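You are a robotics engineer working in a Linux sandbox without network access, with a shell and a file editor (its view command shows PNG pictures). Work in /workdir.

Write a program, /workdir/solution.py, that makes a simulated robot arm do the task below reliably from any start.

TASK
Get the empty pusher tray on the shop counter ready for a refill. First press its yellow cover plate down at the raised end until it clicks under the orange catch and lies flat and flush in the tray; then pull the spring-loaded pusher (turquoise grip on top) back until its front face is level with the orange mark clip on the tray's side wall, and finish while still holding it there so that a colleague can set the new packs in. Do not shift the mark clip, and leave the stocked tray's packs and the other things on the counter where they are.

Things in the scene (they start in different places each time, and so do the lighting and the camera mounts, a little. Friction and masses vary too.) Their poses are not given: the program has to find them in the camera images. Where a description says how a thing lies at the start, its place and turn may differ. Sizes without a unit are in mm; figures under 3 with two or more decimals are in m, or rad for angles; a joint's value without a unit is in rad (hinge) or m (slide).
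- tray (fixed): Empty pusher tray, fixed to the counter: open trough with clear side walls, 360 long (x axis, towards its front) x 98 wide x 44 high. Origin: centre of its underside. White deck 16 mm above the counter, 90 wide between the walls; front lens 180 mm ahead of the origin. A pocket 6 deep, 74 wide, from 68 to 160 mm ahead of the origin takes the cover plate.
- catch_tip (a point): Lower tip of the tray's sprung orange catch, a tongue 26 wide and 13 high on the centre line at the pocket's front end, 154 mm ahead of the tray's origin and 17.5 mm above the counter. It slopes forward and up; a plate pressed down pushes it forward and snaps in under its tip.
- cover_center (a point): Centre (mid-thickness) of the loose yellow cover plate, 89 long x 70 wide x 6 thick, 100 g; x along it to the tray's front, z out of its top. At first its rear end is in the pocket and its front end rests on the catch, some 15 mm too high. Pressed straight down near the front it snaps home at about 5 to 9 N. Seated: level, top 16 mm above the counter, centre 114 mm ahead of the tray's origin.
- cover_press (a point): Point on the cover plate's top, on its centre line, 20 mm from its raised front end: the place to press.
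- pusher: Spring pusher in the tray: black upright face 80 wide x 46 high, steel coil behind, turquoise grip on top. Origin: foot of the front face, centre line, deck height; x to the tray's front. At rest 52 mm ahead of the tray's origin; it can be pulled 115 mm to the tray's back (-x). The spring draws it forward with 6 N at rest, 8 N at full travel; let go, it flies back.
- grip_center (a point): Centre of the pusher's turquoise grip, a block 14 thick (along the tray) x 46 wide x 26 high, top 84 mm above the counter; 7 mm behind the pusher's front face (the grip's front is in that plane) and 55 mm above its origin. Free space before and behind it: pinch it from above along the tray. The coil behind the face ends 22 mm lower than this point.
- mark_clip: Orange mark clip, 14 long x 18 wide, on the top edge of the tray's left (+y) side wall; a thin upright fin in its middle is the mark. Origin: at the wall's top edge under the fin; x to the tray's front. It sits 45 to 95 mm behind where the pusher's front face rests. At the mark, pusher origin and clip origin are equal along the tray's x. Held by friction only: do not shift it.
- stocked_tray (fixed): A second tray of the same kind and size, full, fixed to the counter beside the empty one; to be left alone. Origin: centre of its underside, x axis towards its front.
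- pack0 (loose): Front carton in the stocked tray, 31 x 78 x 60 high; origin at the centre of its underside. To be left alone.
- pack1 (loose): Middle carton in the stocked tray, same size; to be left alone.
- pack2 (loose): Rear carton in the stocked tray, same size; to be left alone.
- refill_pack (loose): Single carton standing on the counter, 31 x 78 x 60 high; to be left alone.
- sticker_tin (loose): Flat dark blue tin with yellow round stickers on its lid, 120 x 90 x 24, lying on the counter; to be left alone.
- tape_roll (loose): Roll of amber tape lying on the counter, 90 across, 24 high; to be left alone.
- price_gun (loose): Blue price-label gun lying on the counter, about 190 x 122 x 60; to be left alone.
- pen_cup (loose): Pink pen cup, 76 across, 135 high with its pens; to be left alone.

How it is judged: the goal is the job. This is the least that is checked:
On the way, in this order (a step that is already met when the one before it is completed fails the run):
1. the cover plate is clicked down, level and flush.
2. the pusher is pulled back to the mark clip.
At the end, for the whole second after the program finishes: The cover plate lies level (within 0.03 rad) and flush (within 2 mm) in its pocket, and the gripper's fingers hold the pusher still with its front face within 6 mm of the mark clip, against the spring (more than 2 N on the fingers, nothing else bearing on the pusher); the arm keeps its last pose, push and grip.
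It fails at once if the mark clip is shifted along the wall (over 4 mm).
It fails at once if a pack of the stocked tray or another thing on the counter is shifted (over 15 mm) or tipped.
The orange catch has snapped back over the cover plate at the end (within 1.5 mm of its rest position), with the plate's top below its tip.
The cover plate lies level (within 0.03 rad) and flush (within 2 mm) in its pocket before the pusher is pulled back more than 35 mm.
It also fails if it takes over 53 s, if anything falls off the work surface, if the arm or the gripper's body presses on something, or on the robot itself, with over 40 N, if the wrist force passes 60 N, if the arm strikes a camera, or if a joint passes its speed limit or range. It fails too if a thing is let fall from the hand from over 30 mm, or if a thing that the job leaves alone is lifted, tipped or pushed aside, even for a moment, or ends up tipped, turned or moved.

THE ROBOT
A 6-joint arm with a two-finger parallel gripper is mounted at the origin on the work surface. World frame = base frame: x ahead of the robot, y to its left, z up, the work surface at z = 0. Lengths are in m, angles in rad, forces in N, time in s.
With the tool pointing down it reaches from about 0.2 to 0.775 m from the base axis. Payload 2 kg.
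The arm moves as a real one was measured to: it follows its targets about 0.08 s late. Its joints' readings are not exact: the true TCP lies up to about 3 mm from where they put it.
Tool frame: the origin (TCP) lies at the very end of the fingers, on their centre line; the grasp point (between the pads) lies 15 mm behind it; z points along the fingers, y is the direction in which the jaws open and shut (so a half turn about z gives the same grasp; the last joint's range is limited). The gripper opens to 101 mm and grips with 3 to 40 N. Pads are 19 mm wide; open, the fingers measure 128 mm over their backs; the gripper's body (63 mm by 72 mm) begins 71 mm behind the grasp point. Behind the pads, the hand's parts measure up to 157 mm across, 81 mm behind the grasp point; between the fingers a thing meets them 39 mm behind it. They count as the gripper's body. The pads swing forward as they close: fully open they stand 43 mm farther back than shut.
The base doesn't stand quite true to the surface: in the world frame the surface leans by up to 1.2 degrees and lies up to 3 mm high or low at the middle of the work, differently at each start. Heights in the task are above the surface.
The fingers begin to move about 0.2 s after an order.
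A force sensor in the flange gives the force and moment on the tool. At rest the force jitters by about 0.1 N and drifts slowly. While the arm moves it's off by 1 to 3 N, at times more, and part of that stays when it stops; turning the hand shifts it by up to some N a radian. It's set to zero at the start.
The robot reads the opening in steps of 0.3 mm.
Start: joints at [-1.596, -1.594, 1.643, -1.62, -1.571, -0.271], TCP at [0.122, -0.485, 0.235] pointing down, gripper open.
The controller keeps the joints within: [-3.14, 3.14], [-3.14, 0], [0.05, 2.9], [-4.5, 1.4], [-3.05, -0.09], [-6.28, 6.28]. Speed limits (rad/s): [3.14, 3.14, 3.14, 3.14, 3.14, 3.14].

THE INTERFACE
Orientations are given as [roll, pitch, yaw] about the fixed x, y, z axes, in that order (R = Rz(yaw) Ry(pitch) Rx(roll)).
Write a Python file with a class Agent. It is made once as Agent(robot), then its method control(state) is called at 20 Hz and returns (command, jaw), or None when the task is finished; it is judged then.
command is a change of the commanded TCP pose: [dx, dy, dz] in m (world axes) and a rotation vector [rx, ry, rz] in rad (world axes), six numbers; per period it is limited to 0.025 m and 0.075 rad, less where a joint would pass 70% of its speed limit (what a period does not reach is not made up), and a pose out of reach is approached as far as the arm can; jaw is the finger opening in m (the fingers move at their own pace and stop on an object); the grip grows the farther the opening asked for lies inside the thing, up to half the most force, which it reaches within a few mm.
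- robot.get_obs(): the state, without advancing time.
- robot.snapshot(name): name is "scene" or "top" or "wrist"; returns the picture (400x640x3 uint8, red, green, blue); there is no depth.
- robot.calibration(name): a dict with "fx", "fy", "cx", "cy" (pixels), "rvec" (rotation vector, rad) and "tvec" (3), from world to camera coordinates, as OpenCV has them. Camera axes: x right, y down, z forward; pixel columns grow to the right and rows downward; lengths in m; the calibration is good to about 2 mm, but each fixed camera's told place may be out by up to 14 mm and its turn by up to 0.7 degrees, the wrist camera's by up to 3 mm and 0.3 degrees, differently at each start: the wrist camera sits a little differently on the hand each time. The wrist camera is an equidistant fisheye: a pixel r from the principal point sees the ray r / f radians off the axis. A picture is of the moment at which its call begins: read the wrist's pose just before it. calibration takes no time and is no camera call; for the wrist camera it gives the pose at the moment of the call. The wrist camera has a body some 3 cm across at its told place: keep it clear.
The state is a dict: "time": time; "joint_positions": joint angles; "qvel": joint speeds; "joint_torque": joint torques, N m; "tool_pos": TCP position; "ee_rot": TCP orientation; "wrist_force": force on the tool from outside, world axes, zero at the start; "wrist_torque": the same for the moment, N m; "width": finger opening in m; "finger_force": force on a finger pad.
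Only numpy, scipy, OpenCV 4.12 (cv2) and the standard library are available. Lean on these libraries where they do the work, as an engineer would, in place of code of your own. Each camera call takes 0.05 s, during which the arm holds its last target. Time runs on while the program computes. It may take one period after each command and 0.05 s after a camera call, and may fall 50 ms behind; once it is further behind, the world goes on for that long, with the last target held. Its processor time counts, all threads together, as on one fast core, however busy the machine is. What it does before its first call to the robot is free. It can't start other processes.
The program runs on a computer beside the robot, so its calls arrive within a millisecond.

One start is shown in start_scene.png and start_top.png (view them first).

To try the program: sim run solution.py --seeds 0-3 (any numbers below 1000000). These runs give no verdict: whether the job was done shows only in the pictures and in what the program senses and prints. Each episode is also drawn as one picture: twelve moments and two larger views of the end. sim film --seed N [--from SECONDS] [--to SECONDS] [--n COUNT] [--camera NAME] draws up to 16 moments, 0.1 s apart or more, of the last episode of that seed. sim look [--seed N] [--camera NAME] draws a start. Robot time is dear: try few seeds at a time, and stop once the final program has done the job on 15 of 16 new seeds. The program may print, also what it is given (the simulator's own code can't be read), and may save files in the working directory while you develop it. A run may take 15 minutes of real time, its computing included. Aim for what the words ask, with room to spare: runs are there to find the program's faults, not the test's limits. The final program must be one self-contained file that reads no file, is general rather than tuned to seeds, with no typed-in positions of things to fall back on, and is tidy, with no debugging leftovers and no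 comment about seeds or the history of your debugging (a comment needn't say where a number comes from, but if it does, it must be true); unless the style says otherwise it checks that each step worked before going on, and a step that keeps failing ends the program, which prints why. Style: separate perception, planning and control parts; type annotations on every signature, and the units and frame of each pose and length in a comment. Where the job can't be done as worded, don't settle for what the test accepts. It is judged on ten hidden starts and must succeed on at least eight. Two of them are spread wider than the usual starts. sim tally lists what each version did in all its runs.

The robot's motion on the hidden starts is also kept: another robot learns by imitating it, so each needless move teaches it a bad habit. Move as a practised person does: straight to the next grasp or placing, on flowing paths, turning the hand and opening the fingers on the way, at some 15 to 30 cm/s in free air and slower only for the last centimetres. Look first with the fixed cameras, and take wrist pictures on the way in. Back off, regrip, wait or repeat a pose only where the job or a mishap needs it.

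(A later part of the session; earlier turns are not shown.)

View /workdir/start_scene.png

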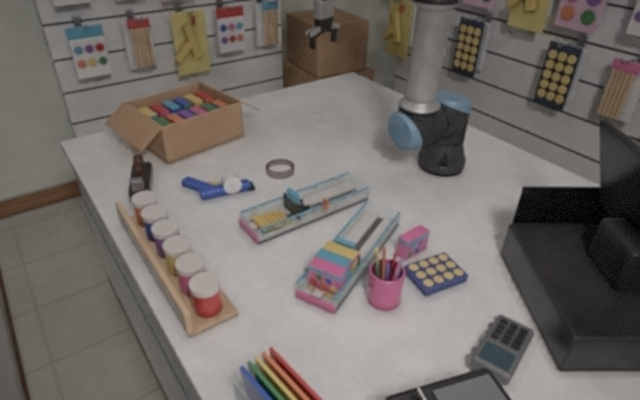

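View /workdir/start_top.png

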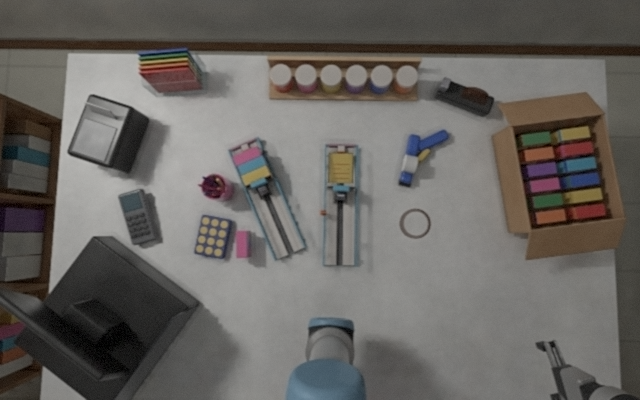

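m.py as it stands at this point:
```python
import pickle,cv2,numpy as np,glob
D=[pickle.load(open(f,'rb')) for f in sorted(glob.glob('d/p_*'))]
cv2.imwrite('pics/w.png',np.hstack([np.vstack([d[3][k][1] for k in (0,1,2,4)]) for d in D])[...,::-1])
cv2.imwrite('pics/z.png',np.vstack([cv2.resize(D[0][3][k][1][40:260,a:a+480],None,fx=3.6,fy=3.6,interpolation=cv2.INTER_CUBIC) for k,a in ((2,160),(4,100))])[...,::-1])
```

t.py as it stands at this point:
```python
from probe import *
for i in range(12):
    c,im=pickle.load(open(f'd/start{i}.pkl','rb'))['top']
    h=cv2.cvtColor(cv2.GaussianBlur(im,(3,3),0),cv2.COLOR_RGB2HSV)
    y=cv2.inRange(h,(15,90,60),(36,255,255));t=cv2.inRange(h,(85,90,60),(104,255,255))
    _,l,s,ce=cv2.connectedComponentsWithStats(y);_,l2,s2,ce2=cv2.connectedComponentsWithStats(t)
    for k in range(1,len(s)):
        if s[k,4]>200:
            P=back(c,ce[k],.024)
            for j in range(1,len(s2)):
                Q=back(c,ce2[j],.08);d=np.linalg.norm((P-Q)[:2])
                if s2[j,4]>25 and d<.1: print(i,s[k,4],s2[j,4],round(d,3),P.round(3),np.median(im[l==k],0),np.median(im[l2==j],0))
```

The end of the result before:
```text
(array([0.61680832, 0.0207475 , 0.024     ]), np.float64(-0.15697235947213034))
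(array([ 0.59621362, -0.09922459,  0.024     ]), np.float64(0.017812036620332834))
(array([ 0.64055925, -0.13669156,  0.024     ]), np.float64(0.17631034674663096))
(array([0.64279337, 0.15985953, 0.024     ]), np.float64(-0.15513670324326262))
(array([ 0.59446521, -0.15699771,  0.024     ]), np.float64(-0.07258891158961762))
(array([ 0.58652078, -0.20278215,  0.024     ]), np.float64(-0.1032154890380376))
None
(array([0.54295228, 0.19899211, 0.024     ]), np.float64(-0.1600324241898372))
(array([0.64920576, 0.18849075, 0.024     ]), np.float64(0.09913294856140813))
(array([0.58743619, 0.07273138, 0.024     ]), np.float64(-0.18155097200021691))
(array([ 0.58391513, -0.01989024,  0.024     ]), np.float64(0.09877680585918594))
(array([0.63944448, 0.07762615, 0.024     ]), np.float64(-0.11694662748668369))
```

```bash
cd /workdir; sim run probe.py --seeds 0-2; python3 m.py
```

View /workdir/pics/w.png

View /workdir/pics/z.png

```text
seed 0: ran (8.9 s)
  peaks (forces smoothed over 0.04 s; joint_speed as a share of its limit): {'wrist_N': 0.9, 'joint_speed': 0.28}
  printed:
    [0.64279337 0.15985953 0.024     ] -0.15513670324326262
seed 1: ran (8.1 s)
  peaks (forces smoothed over 0.04 s; joint_speed as a share of its limit): {'wrist_N': 0.9, 'joint_speed': 0.19}
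  printed:
    [ 0.64055925 -0.13669156  0.024     ] 0.17631034674663096
seed 2: ran (8.3 s)
  peaks (forces smoothed over 0.04 s; joint_speed as a share of its limit): {'wrist_N': 0.89, 'joint_speed': 0.27}
  printed:
    [0.61680832 0.0207475  0.024     ] -0.15697235947213034
seed 0 drawn, picture: /workdir/pics/film_18_0.png
seed 1 drawn, picture: /workdir/pics/film_18_1.png
seed 2 drawn, picture: /workdir/pics/film_18_2.png
3 run
```

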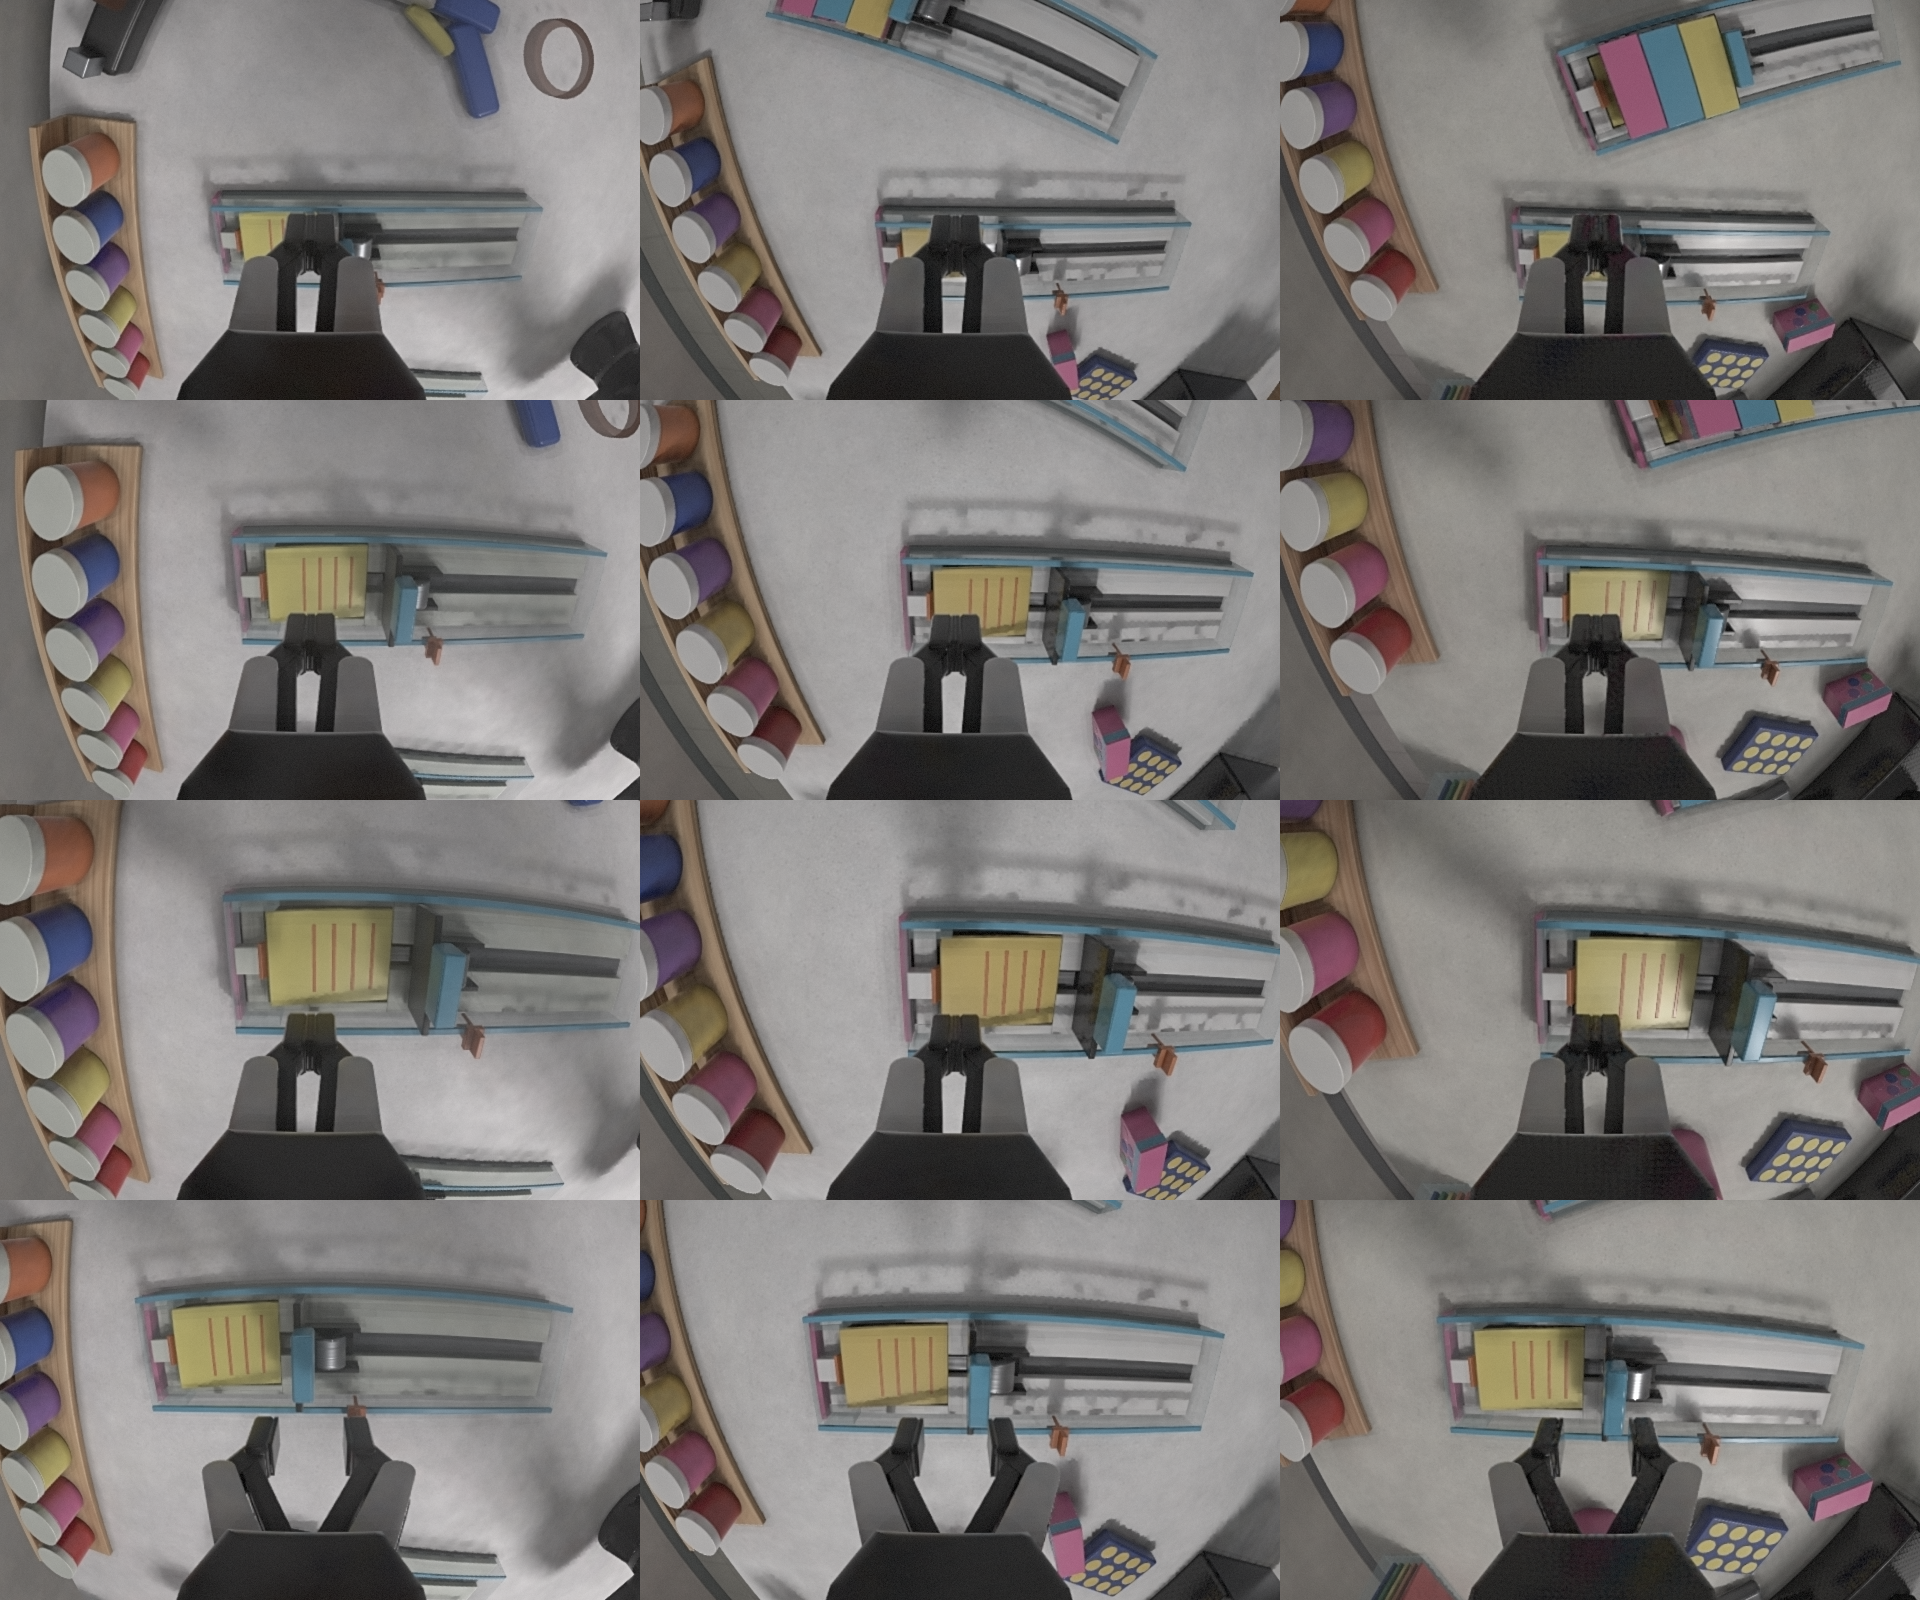

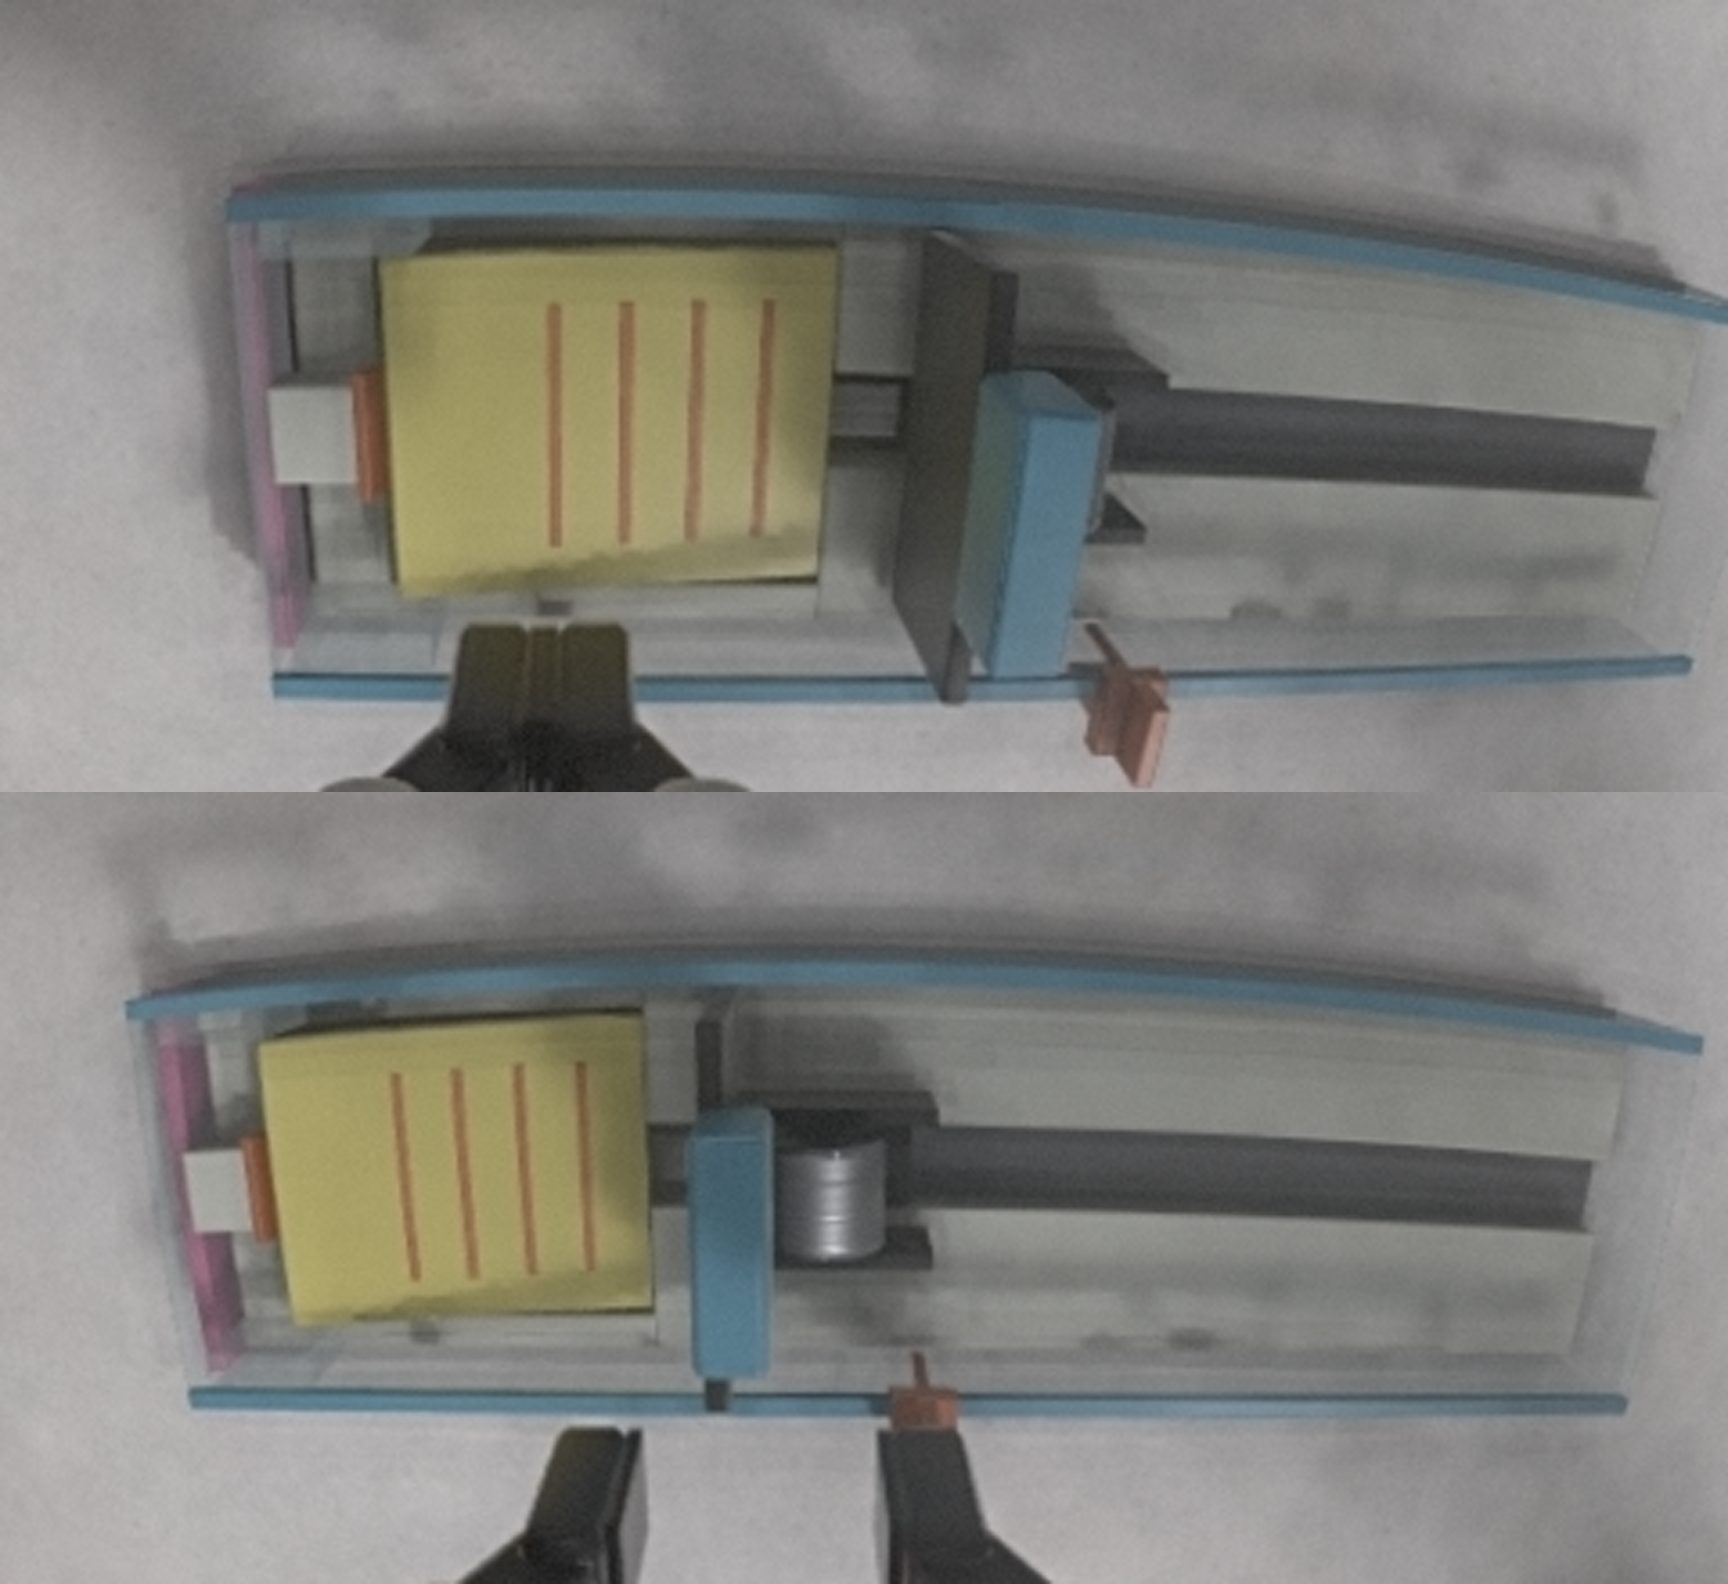

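```bash
cd /workdir; cat > part1.py <<'E'
"""Click a pusher tray's cover plate home, then hold its pusher back at the mark clip.

Units are m, rad, N and s unless a comment says px. Frames:
  world  the robot's base frame, z up.
  tray   origin at the centre of the empty tray's underside, x to its front, y to its left, z up.
  tool   origin at the finger ends (TCP), z along the fingers, y along the jaws' travel.
"""
from __future__ import annotations

from dataclasses import dataclass
from typing import Any, Generator, Optional

import cv2
import numpy as np
from scipy import ndimage
from scipy.interpolate import BSpline
from scipy.optimize import least_squares
from scipy.spatial.transform import Rotation

cv2.setNumThreads(1)

Array = np.ndarray
X, Y, Z = np.eye(3)

# The tray's geometry: m, tray frame.
TRAY_HALF_LENGTH = 0.180
DECK_Z = 0.016
RIM_Y, RIM_Z = 0.047, 0.044         # centre line of the blue strip on top of each side wall
PLATE_LENGTH, PLATE_WIDTH = 0.089, 0.070
PLATE_REAR_X = 0.0695
PLATE_RAISED = 0.17                 # rad, the plate's slope while it rests on the catch
PLATE_CENTRE = np.array([0.113, 0.0, 0.023])    # middle of the raised plate's top
CATCH_TIP = np.array([0.154, 0.0, 0.0175])
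PUSHER_REST_X = 0.052               # the pusher's front face
GRIP_THICKNESS = 0.014
GRIP_HALF_WIDTH = 0.023
GRIP_REST_X, GRIP_Z = 0.045, 0.071  # the grip's centre
CLIP_Y, CLIP_Z = 0.052, 0.050       # line along which the middle of the clip's outline lies
CLIP_X_RANGE = (-0.063, 0.027)      # stretch of the wall searched for the clip


class StepFailed(Exception):
    """A step of the job could not be done; the message says why."""


@dataclass(frozen=True)
class Pose:
    """A frame's place (m) and turn in the world frame."""
    position: Array
    rotation: Rotation

    def to_world(self, points: Array) -> Array:
        """Points (..., 3), m, from this frame to the world frame."""
        return points @ self.rotation.as_matrix().T + self.position

    def to_local(self, points: Array) -> Array:
        """Points (..., 3), m, from the world frame to this frame."""
        return (points - self.position) @ self.rotation.as_matrix()

    def moved(self, shift: Array, turn: Array) -> Pose:
        """This frame shifted (m) and turned (rotation vector, rad) in its own axes."""
        return Pose(self.to_world(shift), self.rotation * Rotation.from_rotvec(turn))

    def towards(self, other: Pose, share: float) -> Pose:
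        """The pose that lies a share (0 to 1) of the way to another."""
        turn = (self.rotation.inv() * other.rotation).as_rotvec()
        return self.moved(share * self.to_local(other.position), share * turn)


WORLD = Pose(np.zeros(3), Rotation.identity())


def grid(xs: Array | float, ys: Array | float, zs: Array | float) -> Array:
    """All combinations of the coordinates, as points (..., 3) without axes of length one."""
    return np.stack(np.meshgrid(xs, ys, zs, indexing="ij"), axis=-1).squeeze()


# ----------------------------------------------------------------------------------------------
# Perception
# ----------------------------------------------------------------------------------------------

class View:
    """One picture, its camera model, and maps of how strongly each pixel shows each colour."""

    def __init__(self, picture: Array, calibration: dict[str, Any], fisheye: bool,
                 side_error: float = 0.0) -> None:
        """side_error: m along the camera's x axis, from its told place to its true one."""
        self.fisheye = fisheye
        self.focal = np.array([calibration["fx"], calibration["fy"]])      # px
        self.centre = np.array([calibration["cx"], calibration["cy"]])     # px
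        turn = Rotation.from_rotvec(calibration["rvec"]).inv()
        self.camera = Pose(turn.apply(side_error * X - calibration["tvec"]), turn)
        # The grey counter fills most of every picture, which gives the white balance.
        sparse = picture[::8, ::8].reshape(-1, 3) + 1.0
        tint = np.median(sparse / sparse.mean(axis=1, keepdims=True), axis=0)
        red, green, blue = (channel * np.float32(1 / (cast * np.median(sparse)))
                            for channel, cast in zip(cv2.split(picture), tint))
        self.light = (red + green + blue) / 3
        level = self.light + 0.15       # the offset keeps noise in dark pixels from being a colour
        self.blue = (np.minimum(green, blue) - red) / level
        self.yellow = (np.minimum(red, green) - blue) / level
        self.orange = (red - green - 2 * np.maximum(blue - green, 0)) / level

    def project(self, points: Array) -> Array:
        """Pixels (..., 2) at which world points (..., 3), m, are seen."""
        local = self.camera.to_local(points)
        across, depth = local[..., :2], local[..., 2:]
        if not self.fisheye:
            return self.centre + self.focal * across / depth
        radius = np.linalg.norm(across, axis=-1, keepdims=True) + 1e-12
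        return self.centre + self.focal * across / radius * np.arctan2(radius, depth)

    def sample(self, colour: Array, points: Array, outside: float = 0.0) -> Array:
        """A colour map's values at world points (rows, columns, 3), m."""
        pixels = self.project(points).astype(np.float32)
        return cv2.remap(colour, pixels, None, cv2.INTER_LINEAR, borderValue=outside)


@dataclass(frozen=True)
class TrayFit:
    """The tray as one wrist picture shows it."""
    pose: Pose
    plate_slope: float      # rad, front end up


def plate_candidates(view: View, frame: Pose, xs: Array, ys: Array, count: int) -> Array:
    """Centres (count, 3) of the yellowest plate-sized patches over xs by ys; m, in that frame."""
    points = grid(xs, ys, PLATE_CENTRE[2])
    yellow = np.clip(view.sample(view.yellow, frame.to_world(points)), 0.1, 0.3)
    size = np.round(np.array([PLATE_LENGTH, PLATE_WIDTH]) / (xs[1] - xs[0])).astype(int) | 1
    fill = ndimage.gaussian_filter(ndimage.uniform_filter(yellow, size, mode="constant"), 1.0)
    peaks = fill == ndimage.maximum_filter(fill, size)
    return points[peaks][np.argsort(-fill[peaks])[:count]]


def match_tray(view: View, places: Array) -> tuple[float, Array]:
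    """The place most like the empty tray, and its likeness from 0 to 1.

    A place is the plate centre's x, y (m, world frame) and the tray's yaw (rad).
    """
    places = places.reshape(-1, 3)
    turns = Rotation.from_rotvec(places * Z).as_matrix().transpose(0, 2, 1)

    def mean(colour: Array, part: Array) -> Array:
        """Mean of a colour over a part's points (m, tray frame), for each place."""
        points = (part.reshape(-1, 3) - PLATE_CENTRE * X) @ turns + (places * (X + Y))[:, None]
        return view.sample(colour, points).mean(axis=1)

    along, rear = np.linspace(-0.17, 0.17, 10), np.linspace(-0.16, -0.02, 6)
    sides = np.array([-1.0, 1.0])
    plate = PLATE_CENTRE + grid(np.linspace(-0.036, 0.036, 5), np.linspace(-0.026, 0.026, 3), 0.0)
    grip = grid(GRIP_REST_X, np.linspace(-0.016, 0.016, 3), GRIP_Z + 0.01)
    rail_contrast = (mean(view.light, grid(rear, 0.024 * sides, DECK_Z))
                     - mean(view.light, grid(rear, 0.0, DECK_Z)))
    cues = np.array([mean(view.yellow, plate) / 0.2 - 0.6,
                     mean(view.blue, grip) / 0.25,
                     mean(view.blue, grid(along, RIM_Y * sides, RIM_Z)) / 0.12,
                     rail_contrast / 0.4])
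    likeness = np.tanh(np.maximum(cues, 0.02)).prod(axis=0)
    return float(likeness.max()), places[likeness.argmax()]


def find_tray(view: View) -> Optional[Pose]:
    """The empty tray's rough pose, searched for all over the counter in a fixed camera's view."""
    ahead, across = np.arange(0.1, 0.82, 0.005), np.arange(-0.6, 0.6, 0.005)    # m, world frame
    near = np.linspace(-1.0, 1.0, 7)
    matches = [match_tray(view, grid(x, y, np.arange(-np.pi, np.pi, 0.03)))
               for x, y, _ in plate_candidates(view, WORLD, ahead, across, 8)]
    matches.sort(key=lambda match: -match[0])
    refined = [match_tray(view, place + grid(0.007 * near, 0.005 * near, 0.035 * near))
               for _, place in matches[:3]]
    likeness, (x, y, yaw) = max(refined, key=lambda match: match[0])
    if likeness < 0.12:
        return None
    turn = Rotation.from_rotvec(yaw * Z)
    return Pose(np.array([x, y, 0.0]) - turn.apply(PLATE_CENTRE * X), turn)


def scan(view: View, colour: Array, frame: Pose, points: Array, directions: Array, reach: float,
         stripe: float = 0.0) -> Array:
    """How far from each point, along its direction, a colour ends; NaN where that is not seen.

    Given a stripe width, the middle of such a stripe is found instead. All in m, in the frame.
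    """
    step = 0.0002
    margin = stripe / 2 + 0.002
    offsets = np.arange(-reach - margin, reach + margin, step)
    lines = points[:, None] + offsets[:, None] * directions[..., None, :]
    profiles = view.sample(colour, frame.to_world(lines), outside=np.nan)
    fall = -ndimage.gaussian_filter1d(profiles, 0.0008 / step, axis=1, order=1) / step    # per m
    if stripe:
        half = round(stripe / 2 / step)
        ahead, behind = np.roll(fall, -half, axis=1), -np.roll(fall, half, axis=1)
        fall = np.sqrt(np.maximum(ahead, 0) * np.maximum(behind, 0))
    fall = np.nan_to_num(fall) * (np.abs(offsets) <= reach)
    return np.where(fall.max(axis=1) > 25.0, offsets[fall.argmax(axis=1)], np.nan)


def tray_outline(plate_slope: float, plate_shift: Array) -> list[tuple[Array, Array]]:
    """Points (m) and scan directions, tray frame, of the rims, their ends and the plate's edges.

    plate_shift is the loose plate's x, y offset in its pocket, m.
    """
    sides = np.array([-1.0, 1.0])
    rims = grid(np.linspace(-0.17, 0.17, 18), RIM_Y * sides, RIM_Z).reshape(-1, 3)
    ends = grid(TRAY_HALF_LENGTH * sides, RIM_Y * sides, RIM_Z).reshape(-1, 3)
    long = grid(np.linspace(0.008, 0.082, 8), PLATE_WIDTH / 2 * sides, 0.0).reshape(-1, 3)
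    short = grid(np.array([0.0, PLATE_LENGTH]), np.outer(sides, [0.019, 0.024, 0.029]).ravel(),
                 0.0).reshape(-1, 3)
    plate = Rotation.from_rotvec(-plate_slope * Y).apply(np.vstack([long, short]))
    plate += [PLATE_REAR_X + plate_shift[0], plate_shift[1], DECK_Z]
    outward = np.vstack([np.sign(long) * Y, np.sign(short - PLATE_LENGTH / 2) * X])
    return [(rims, np.sign(rims) * Y), (ends, np.sign(ends) * X), (plate, outward)]


def fit_tray(view: View, guess: Pose, plate_slope: float) -> Optional[TrayFit]:
    """Fit the tray's outline to a wrist picture, from a guess that is good to some 8 mm."""
    # Unknowns: the tray's shift (m) and turn (rad), the plate's slope (rad) and shift (m).
    expected = np.r_[np.zeros(6), plate_slope, 0.0, 0.0]
    spread = np.array([0.02, 0.02, 0.01, 0.01, 0.02, 0.1, 0.3, 0.002, 0.002])
    unknowns = expected

    def misfit(trial: Array, seen: Array, pixels: Array, normals: Array) -> Array:
        """Distances (px) of the model from the edges seen, then the unknowns' priors."""
        model = np.vstack([part for part, _ in tray_outline(trial[6], trial[7:])])[seen]
        error = view.project(guess.moved(trial[:3], trial[3:6]).to_world(model)) - pixels
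        return np.r_[(error * normals).sum(axis=1), (trial - expected) / spread]

    for reach in (0.012, 0.003):
        pose = guess.moved(unknowns[:3], unknowns[3:6])
        rims, ends, plate = tray_outline(unknowns[6], unknowns[7:])
        offsets = np.r_[scan(view, view.blue, pose, *rims, reach, stripe=0.005),
                        scan(view, view.blue, pose, *ends, reach),
                        scan(view, view.yellow, pose, *plate, reach)]
        seen = np.isfinite(offsets)
        if seen.mean() < 0.5:
            return None
        points, directions = (np.vstack(parts)[seen] for parts in zip(rims, ends, plate))
        edges = points + offsets[seen, None] * directions
        pixels = view.project(pose.to_world(edges))
        tangents = view.project(pose.to_world(edges + 0.001 * np.cross(directions, Z))) - pixels
        normals = tangents[:, ::-1] * [1, -1] / np.linalg.norm(tangents, axis=1, keepdims=True)
        result = least_squares(misfit, unknowns, x_scale=spread, loss="soft_l1", f_scale=0.5,
                               ftol=1e-3, max_nfev=10, args=(seen, pixels, normals))
        unknowns = result.x
    if np.sum(np.abs(result.fun[:len(pixels)]) < 1.5) < 0.5 * len(seen):
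        return None
    return TrayFit(guess.moved(unknowns[:3], unknowns[3:6]), float(unknowns[6]))


def centre_on_plate(view: View, rough: Pose) -> Pose:
    """A rough tray pose, shifted so that its plate lies where the wrist picture shows it."""
    span = np.arange(-0.09, 0.09, 0.002)    # m, tray frame
    centre = plate_candidates(view, rough, PLATE_CENTRE[0] + span, span, 1)[0]
    return rough.moved(centre - PLATE_CENTRE, np.zeros(3))


def find_clip(view: View, tray: Pose) -> Optional[float]:
    """The mark clip's x, m, tray frame."""
    step = 0.0005
    points = grid(np.arange(CLIP_X_RANGE[0] - 0.012, CLIP_X_RANGE[1] + 0.012, step),
                  CLIP_Y + np.arange(-0.025, 0.025, step), CLIP_Z)
    orange = ndimage.gaussian_filter(view.sample(view.orange, tray.to_world(points)), 1.5)
    on_wall = np.abs(points[..., 1] - CLIP_Y) < 0.005
    core = np.unravel_index(np.argmax(ndimage.uniform_filter(orange, 15) * on_wall), orange.shape)
    strength = ndimage.uniform_filter(orange, 15)[core]
    # The opening takes off the thin pointer that runs down the wall's inside.
    mask = cv2.morphologyEx(np.uint8(orange > 0.45 * strength), cv2.MORPH_OPEN, np.ones((9, 9)))
    labels, _ = ndimage.label(mask)
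    blob = points[(labels == labels[core]) & (mask > 0)]
    if strength < 0.12 or not 1.5e-4 < len(blob) * step ** 2 < 8e-4:
        return None
    return float(blob[:, 0].mean())


def find_pusher(view: View, tray: Pose, expected_x: float) -> Optional[float]:
    """The x of the held pusher's front face, from the grip's near end; m, tray frame."""
    points = grid(expected_x - GRIP_THICKNESS / 2, -GRIP_HALF_WIDTH,
                  GRIP_Z + np.linspace(-0.004, 0.012, 7))
    offsets = scan(view, view.blue, tray, points, X, 0.012, stripe=GRIP_THICKNESS)
    return expected_x + float(np.nanmedian(offsets)) if np.isfinite(offsets).sum() >= 3 else None


def camera_side_error(view: View, tool: Pose, opening: float) -> Optional[float]:
    """How far (m) the wrist camera sits from its told place along the jaws' travel.

    The open fingers' dark pads stand evenly about the tool's centre line, so their seeming
    offset from it is the camera's own, reversed.
    """
    pad = grid(np.linspace(-0.006, 0.006, 5), 0.0, -0.047)      # m, tool frame, near the pads' ends
    gaps = [np.median(scan(view, view.light, tool, pad + side * opening / 2 * Y, side * Y, 0.007))
            for side in (-1.0, 1.0)]
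    error = float(gaps[0] - gaps[1]) / 2
    return error if np.isfinite(error) else None
E
cat > t.py <<'E'
from part1 import *
import part1,pickle,glob,time
np.set_printoptions(precision=4,suppress=True)
om=part1.match_tray
L=[]
def mm(v,p):
    r=om(v,p);L.append(round(r[0],2));return r
part1.match_tray=mm
ims=[]
for i in range(12):
    d=pickle.load(open(f'd/start{i}.pkl','rb'))
    for n in ('top','scene'):
        t=time.time();p=find_tray(View(d[n][1],d[n][0],False));print(i,n,p and (p.position,p.rotation.as_rotvec()[2].round(3)),L[-3:],round(time.time()-t,3))
    st=d['st'];tool=Pose(st['tool_pos'],Rotation.from_euler('xyz',st['ee_rot']));v=View(d['wrist'][1],d['wrist'][0],True)
    print('   side',camera_side_error(v,tool,st['width']))
    if i<4:
        im=cv2.resize(d['wrist'][1],None,fx=5,fy=5,interpolation=cv2.INTER_CUBIC)
        for u in v.project(tool.to_world(grid(np.linspace(-.006,.006,5),np.array([-.0504,.0504]),-.047).reshape(-1,3))): cv2.circle(im,tuple((u*5+2).astype(int)),2,(255,0,0),-1)
        ims.append(im[1220:1600,750:2400])
cv2.imwrite('pics/w.png',np.vstack(ims)[...,::-1])
rows=[]
for f in sorted(glob.glob('d/p_*')):
    top,O,th,out=pickle.load(open(f,'rb'));g=find_tray(View(top[1],top[0],False));print(f,g.position,g.rotation.as_rotvec())
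    for k in (1,2,3,4):
        t=time.time();v=View(out[k][1],out[k][0],True);r=fit_tray(v,centre_on_plate(v,g),PLATE_RAISED)
        print(k,r.pose.position,r.pose.rotation.as_rotvec(),round(r.plate_slope,3),find_clip(v,r.pose),find_pusher(v,r.pose,.052),round(time.time()-t,3))
        if k in(2,4) and len(rows)<4:
            P=grid(np.arange(.2,-.2,-.00025),np.arange(-.06,.07,.00025),.044).transpose(1,0,2);im=v.sample(out[k][1],r.pose.to_world(P))
            for x in (.18,-.18,find_clip(v,r.pose) or 0): im[::3,round((.2-x)*4000)]=255
            for y in (.047,-.047): im[round((y+.06)*4000),::4]=255
            rows.append(im)
cv2.imwrite('pics/z.png',np.vstack(rows)[...,::-1])
E
python3 t.py
```

View /workdir/pics/w.png

View /workdir/pics/z.png

```text
0 top (array([0.5037, 0.0393, 0.    ]), np.float64(-0.172)) [0.37, 0.0, 0.0] 0.056
0 scene None [0.04, 0.0, 0.0] 0.018
   side -0.00020000000000000052
1 top (array([ 0.4797, -0.1006,  0.    ]), np.float64(0.02)) [0.39, 0.0, 0.0] 0.018
1 scene None [0.04, 0.0, 0.0] 0.017
   side 0.00020000000000000052
2 top (array([ 0.5288, -0.1565,  0.    ]), np.float64(0.177)) [0.43, 0.0, 0.0] 0.017
2 scene None [0.1, 0.0, 0.0] 0.016
   side 0.0024000000000000063
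3 top (array([0.5296, 0.181 , 0.    ]), np.float64(-0.202)) [0.45, 0.0, 0.0] 0.016
3 scene None [0.09, 0.0, 0.0] 0.015
   side -0.00020000000000000052
4 top (array([ 0.4826, -0.1448,  0.    ]), np.float64(-0.105)) [0.44, 0.0, 0.0] 0.015
4 scene None [0.06, 0.0, 0.0] 0.014
   side -0.0003000000000000008
5 top (array([ 0.4704, -0.1891,  0.    ]), np.float64(-0.112)) [0.39, 0.0, 0.0] 0.017
5 scene None [0.03, 0.0, 0.0] 0.017
   side 0.0011000000000000029
6 top (array([0.4421, 0.0478, 0.    ]), np.float64(-0.04)) [0.22, 0.0, 0.0] 0.015
6 scene None [0.07, 0.0, 0.0] 0.016
   side -0.00040000000000000105
7 top (array([0.4313, 0.2176, 0.    ]), np.float64(-0.172)) [0.44, 0.0, 0.0] 0.017
7 scene None [0.05, 0.0, 0.0] 0.016
   side 0.00020000000000000052
8 top (array([0.533 , 0.1748, 0.    ]), np.float64(0.105)) [0.41, 0.0, 0.0] 0.016
8 scene None [0.0, 0.0, 0.0] 0.016
   side 0.0013000000000000034
9 top (array([0.4742, 0.0923, 0.    ]), np.float64(-0.183)) [0.35, 0.0, 0.0] 0.014
9 scene None [0.05, 0.0, 0.0] 0.014
   side -0.0006000000000000016
10 top (array([ 0.468 , -0.0324,  0.    ]), np.float64(0.11)) [0.3, 0.0, 0.0] 0.017
10 scene None [0.03, 0.0, 0.0] 0.016
   side -0.0008000000000000021
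11 top (array([0.5258, 0.0926, 0.    ]), np.float64(-0.142)) [0.35, 0.0, 0.0] 0.016
11 scene None [0.06, 0.0, 0.0] 0.014
   side 0.002300000000000006
d/p_235072.pkl [ 0.5288 -0.1565  0.    ] [0.     0.     0.1767]
1 [ 0.5404 -0.1797  0.0054] [-0.0387  0.0047  0.1752] 0.087 0.007961380724538695 0.05599999999999984 0.04
2 [ 0.5404 -0.178   0.0031] [-0.0252  0.0034  0.1753] 0.278 0.006505548302872137 0.05569999999999985 0.034
3 [ 0.5406 -0.1771  0.0019] [-0.0072  0.0063  0.1756] 0.309 0.0063035143769968795 0.05579999999999985 0.038
4 [ 0.5405 -0.1767  0.0008] [-0.0018  0.0107  0.1757] 0.191 None 0.051399999999999876 0.043
d/p_430852.pkl [0.5037 0.0393 0.    ] [-0.     -0.     -0.1716]
1 [0.4897 0.0385 0.0024] [-0.0007 -0.0186 -0.1736] 0.052 -0.024463501291989626 0.05619999999999985 0.042
2 [0.4898 0.0381 0.0023] [-0.0137 -0.0063 -0.1708] -0.068 -0.02628070667414466 0.05619999999999985 0.038
3 [0.4897 0.0383 0.002 ] [-0.0007 -0.0112 -0.1725] 0.154 -0.025085128561501 0.05459999999999986 0.036
4 [0.4899 0.0389 0.0002] [ 0.0081 -0.0045 -0.1702] 0.174 -0.025228349673202574 0.051999999999999866 0.033
d/p_819116.pkl [0.5296 0.181  0.    ] [-0.     -0.     -0.2016]
1 [0.5185 0.1793 0.011 ] [-0.0027 -0.0093 -0.1958] 0.031 -0.034283236994219625 0.05799999999999983 0.042
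2 [0.5189 0.1786 0.0092] [-0.0335 -0.0017 -0.1947] -0.078 -0.038854166666666634 0.054999999999999855 0.04
3 [0.5192 0.1792 0.0093] [-0.0178 -0.0115 -0.1988] 0.189 -0.0373251824817518 0.056599999999999845 0.036
4 [0.52   0.1809 0.0058] [ 0.0057 -0.0068 -0.1967] 0.215 -0.039114529914529884 0.05159999999999987 0.038
```

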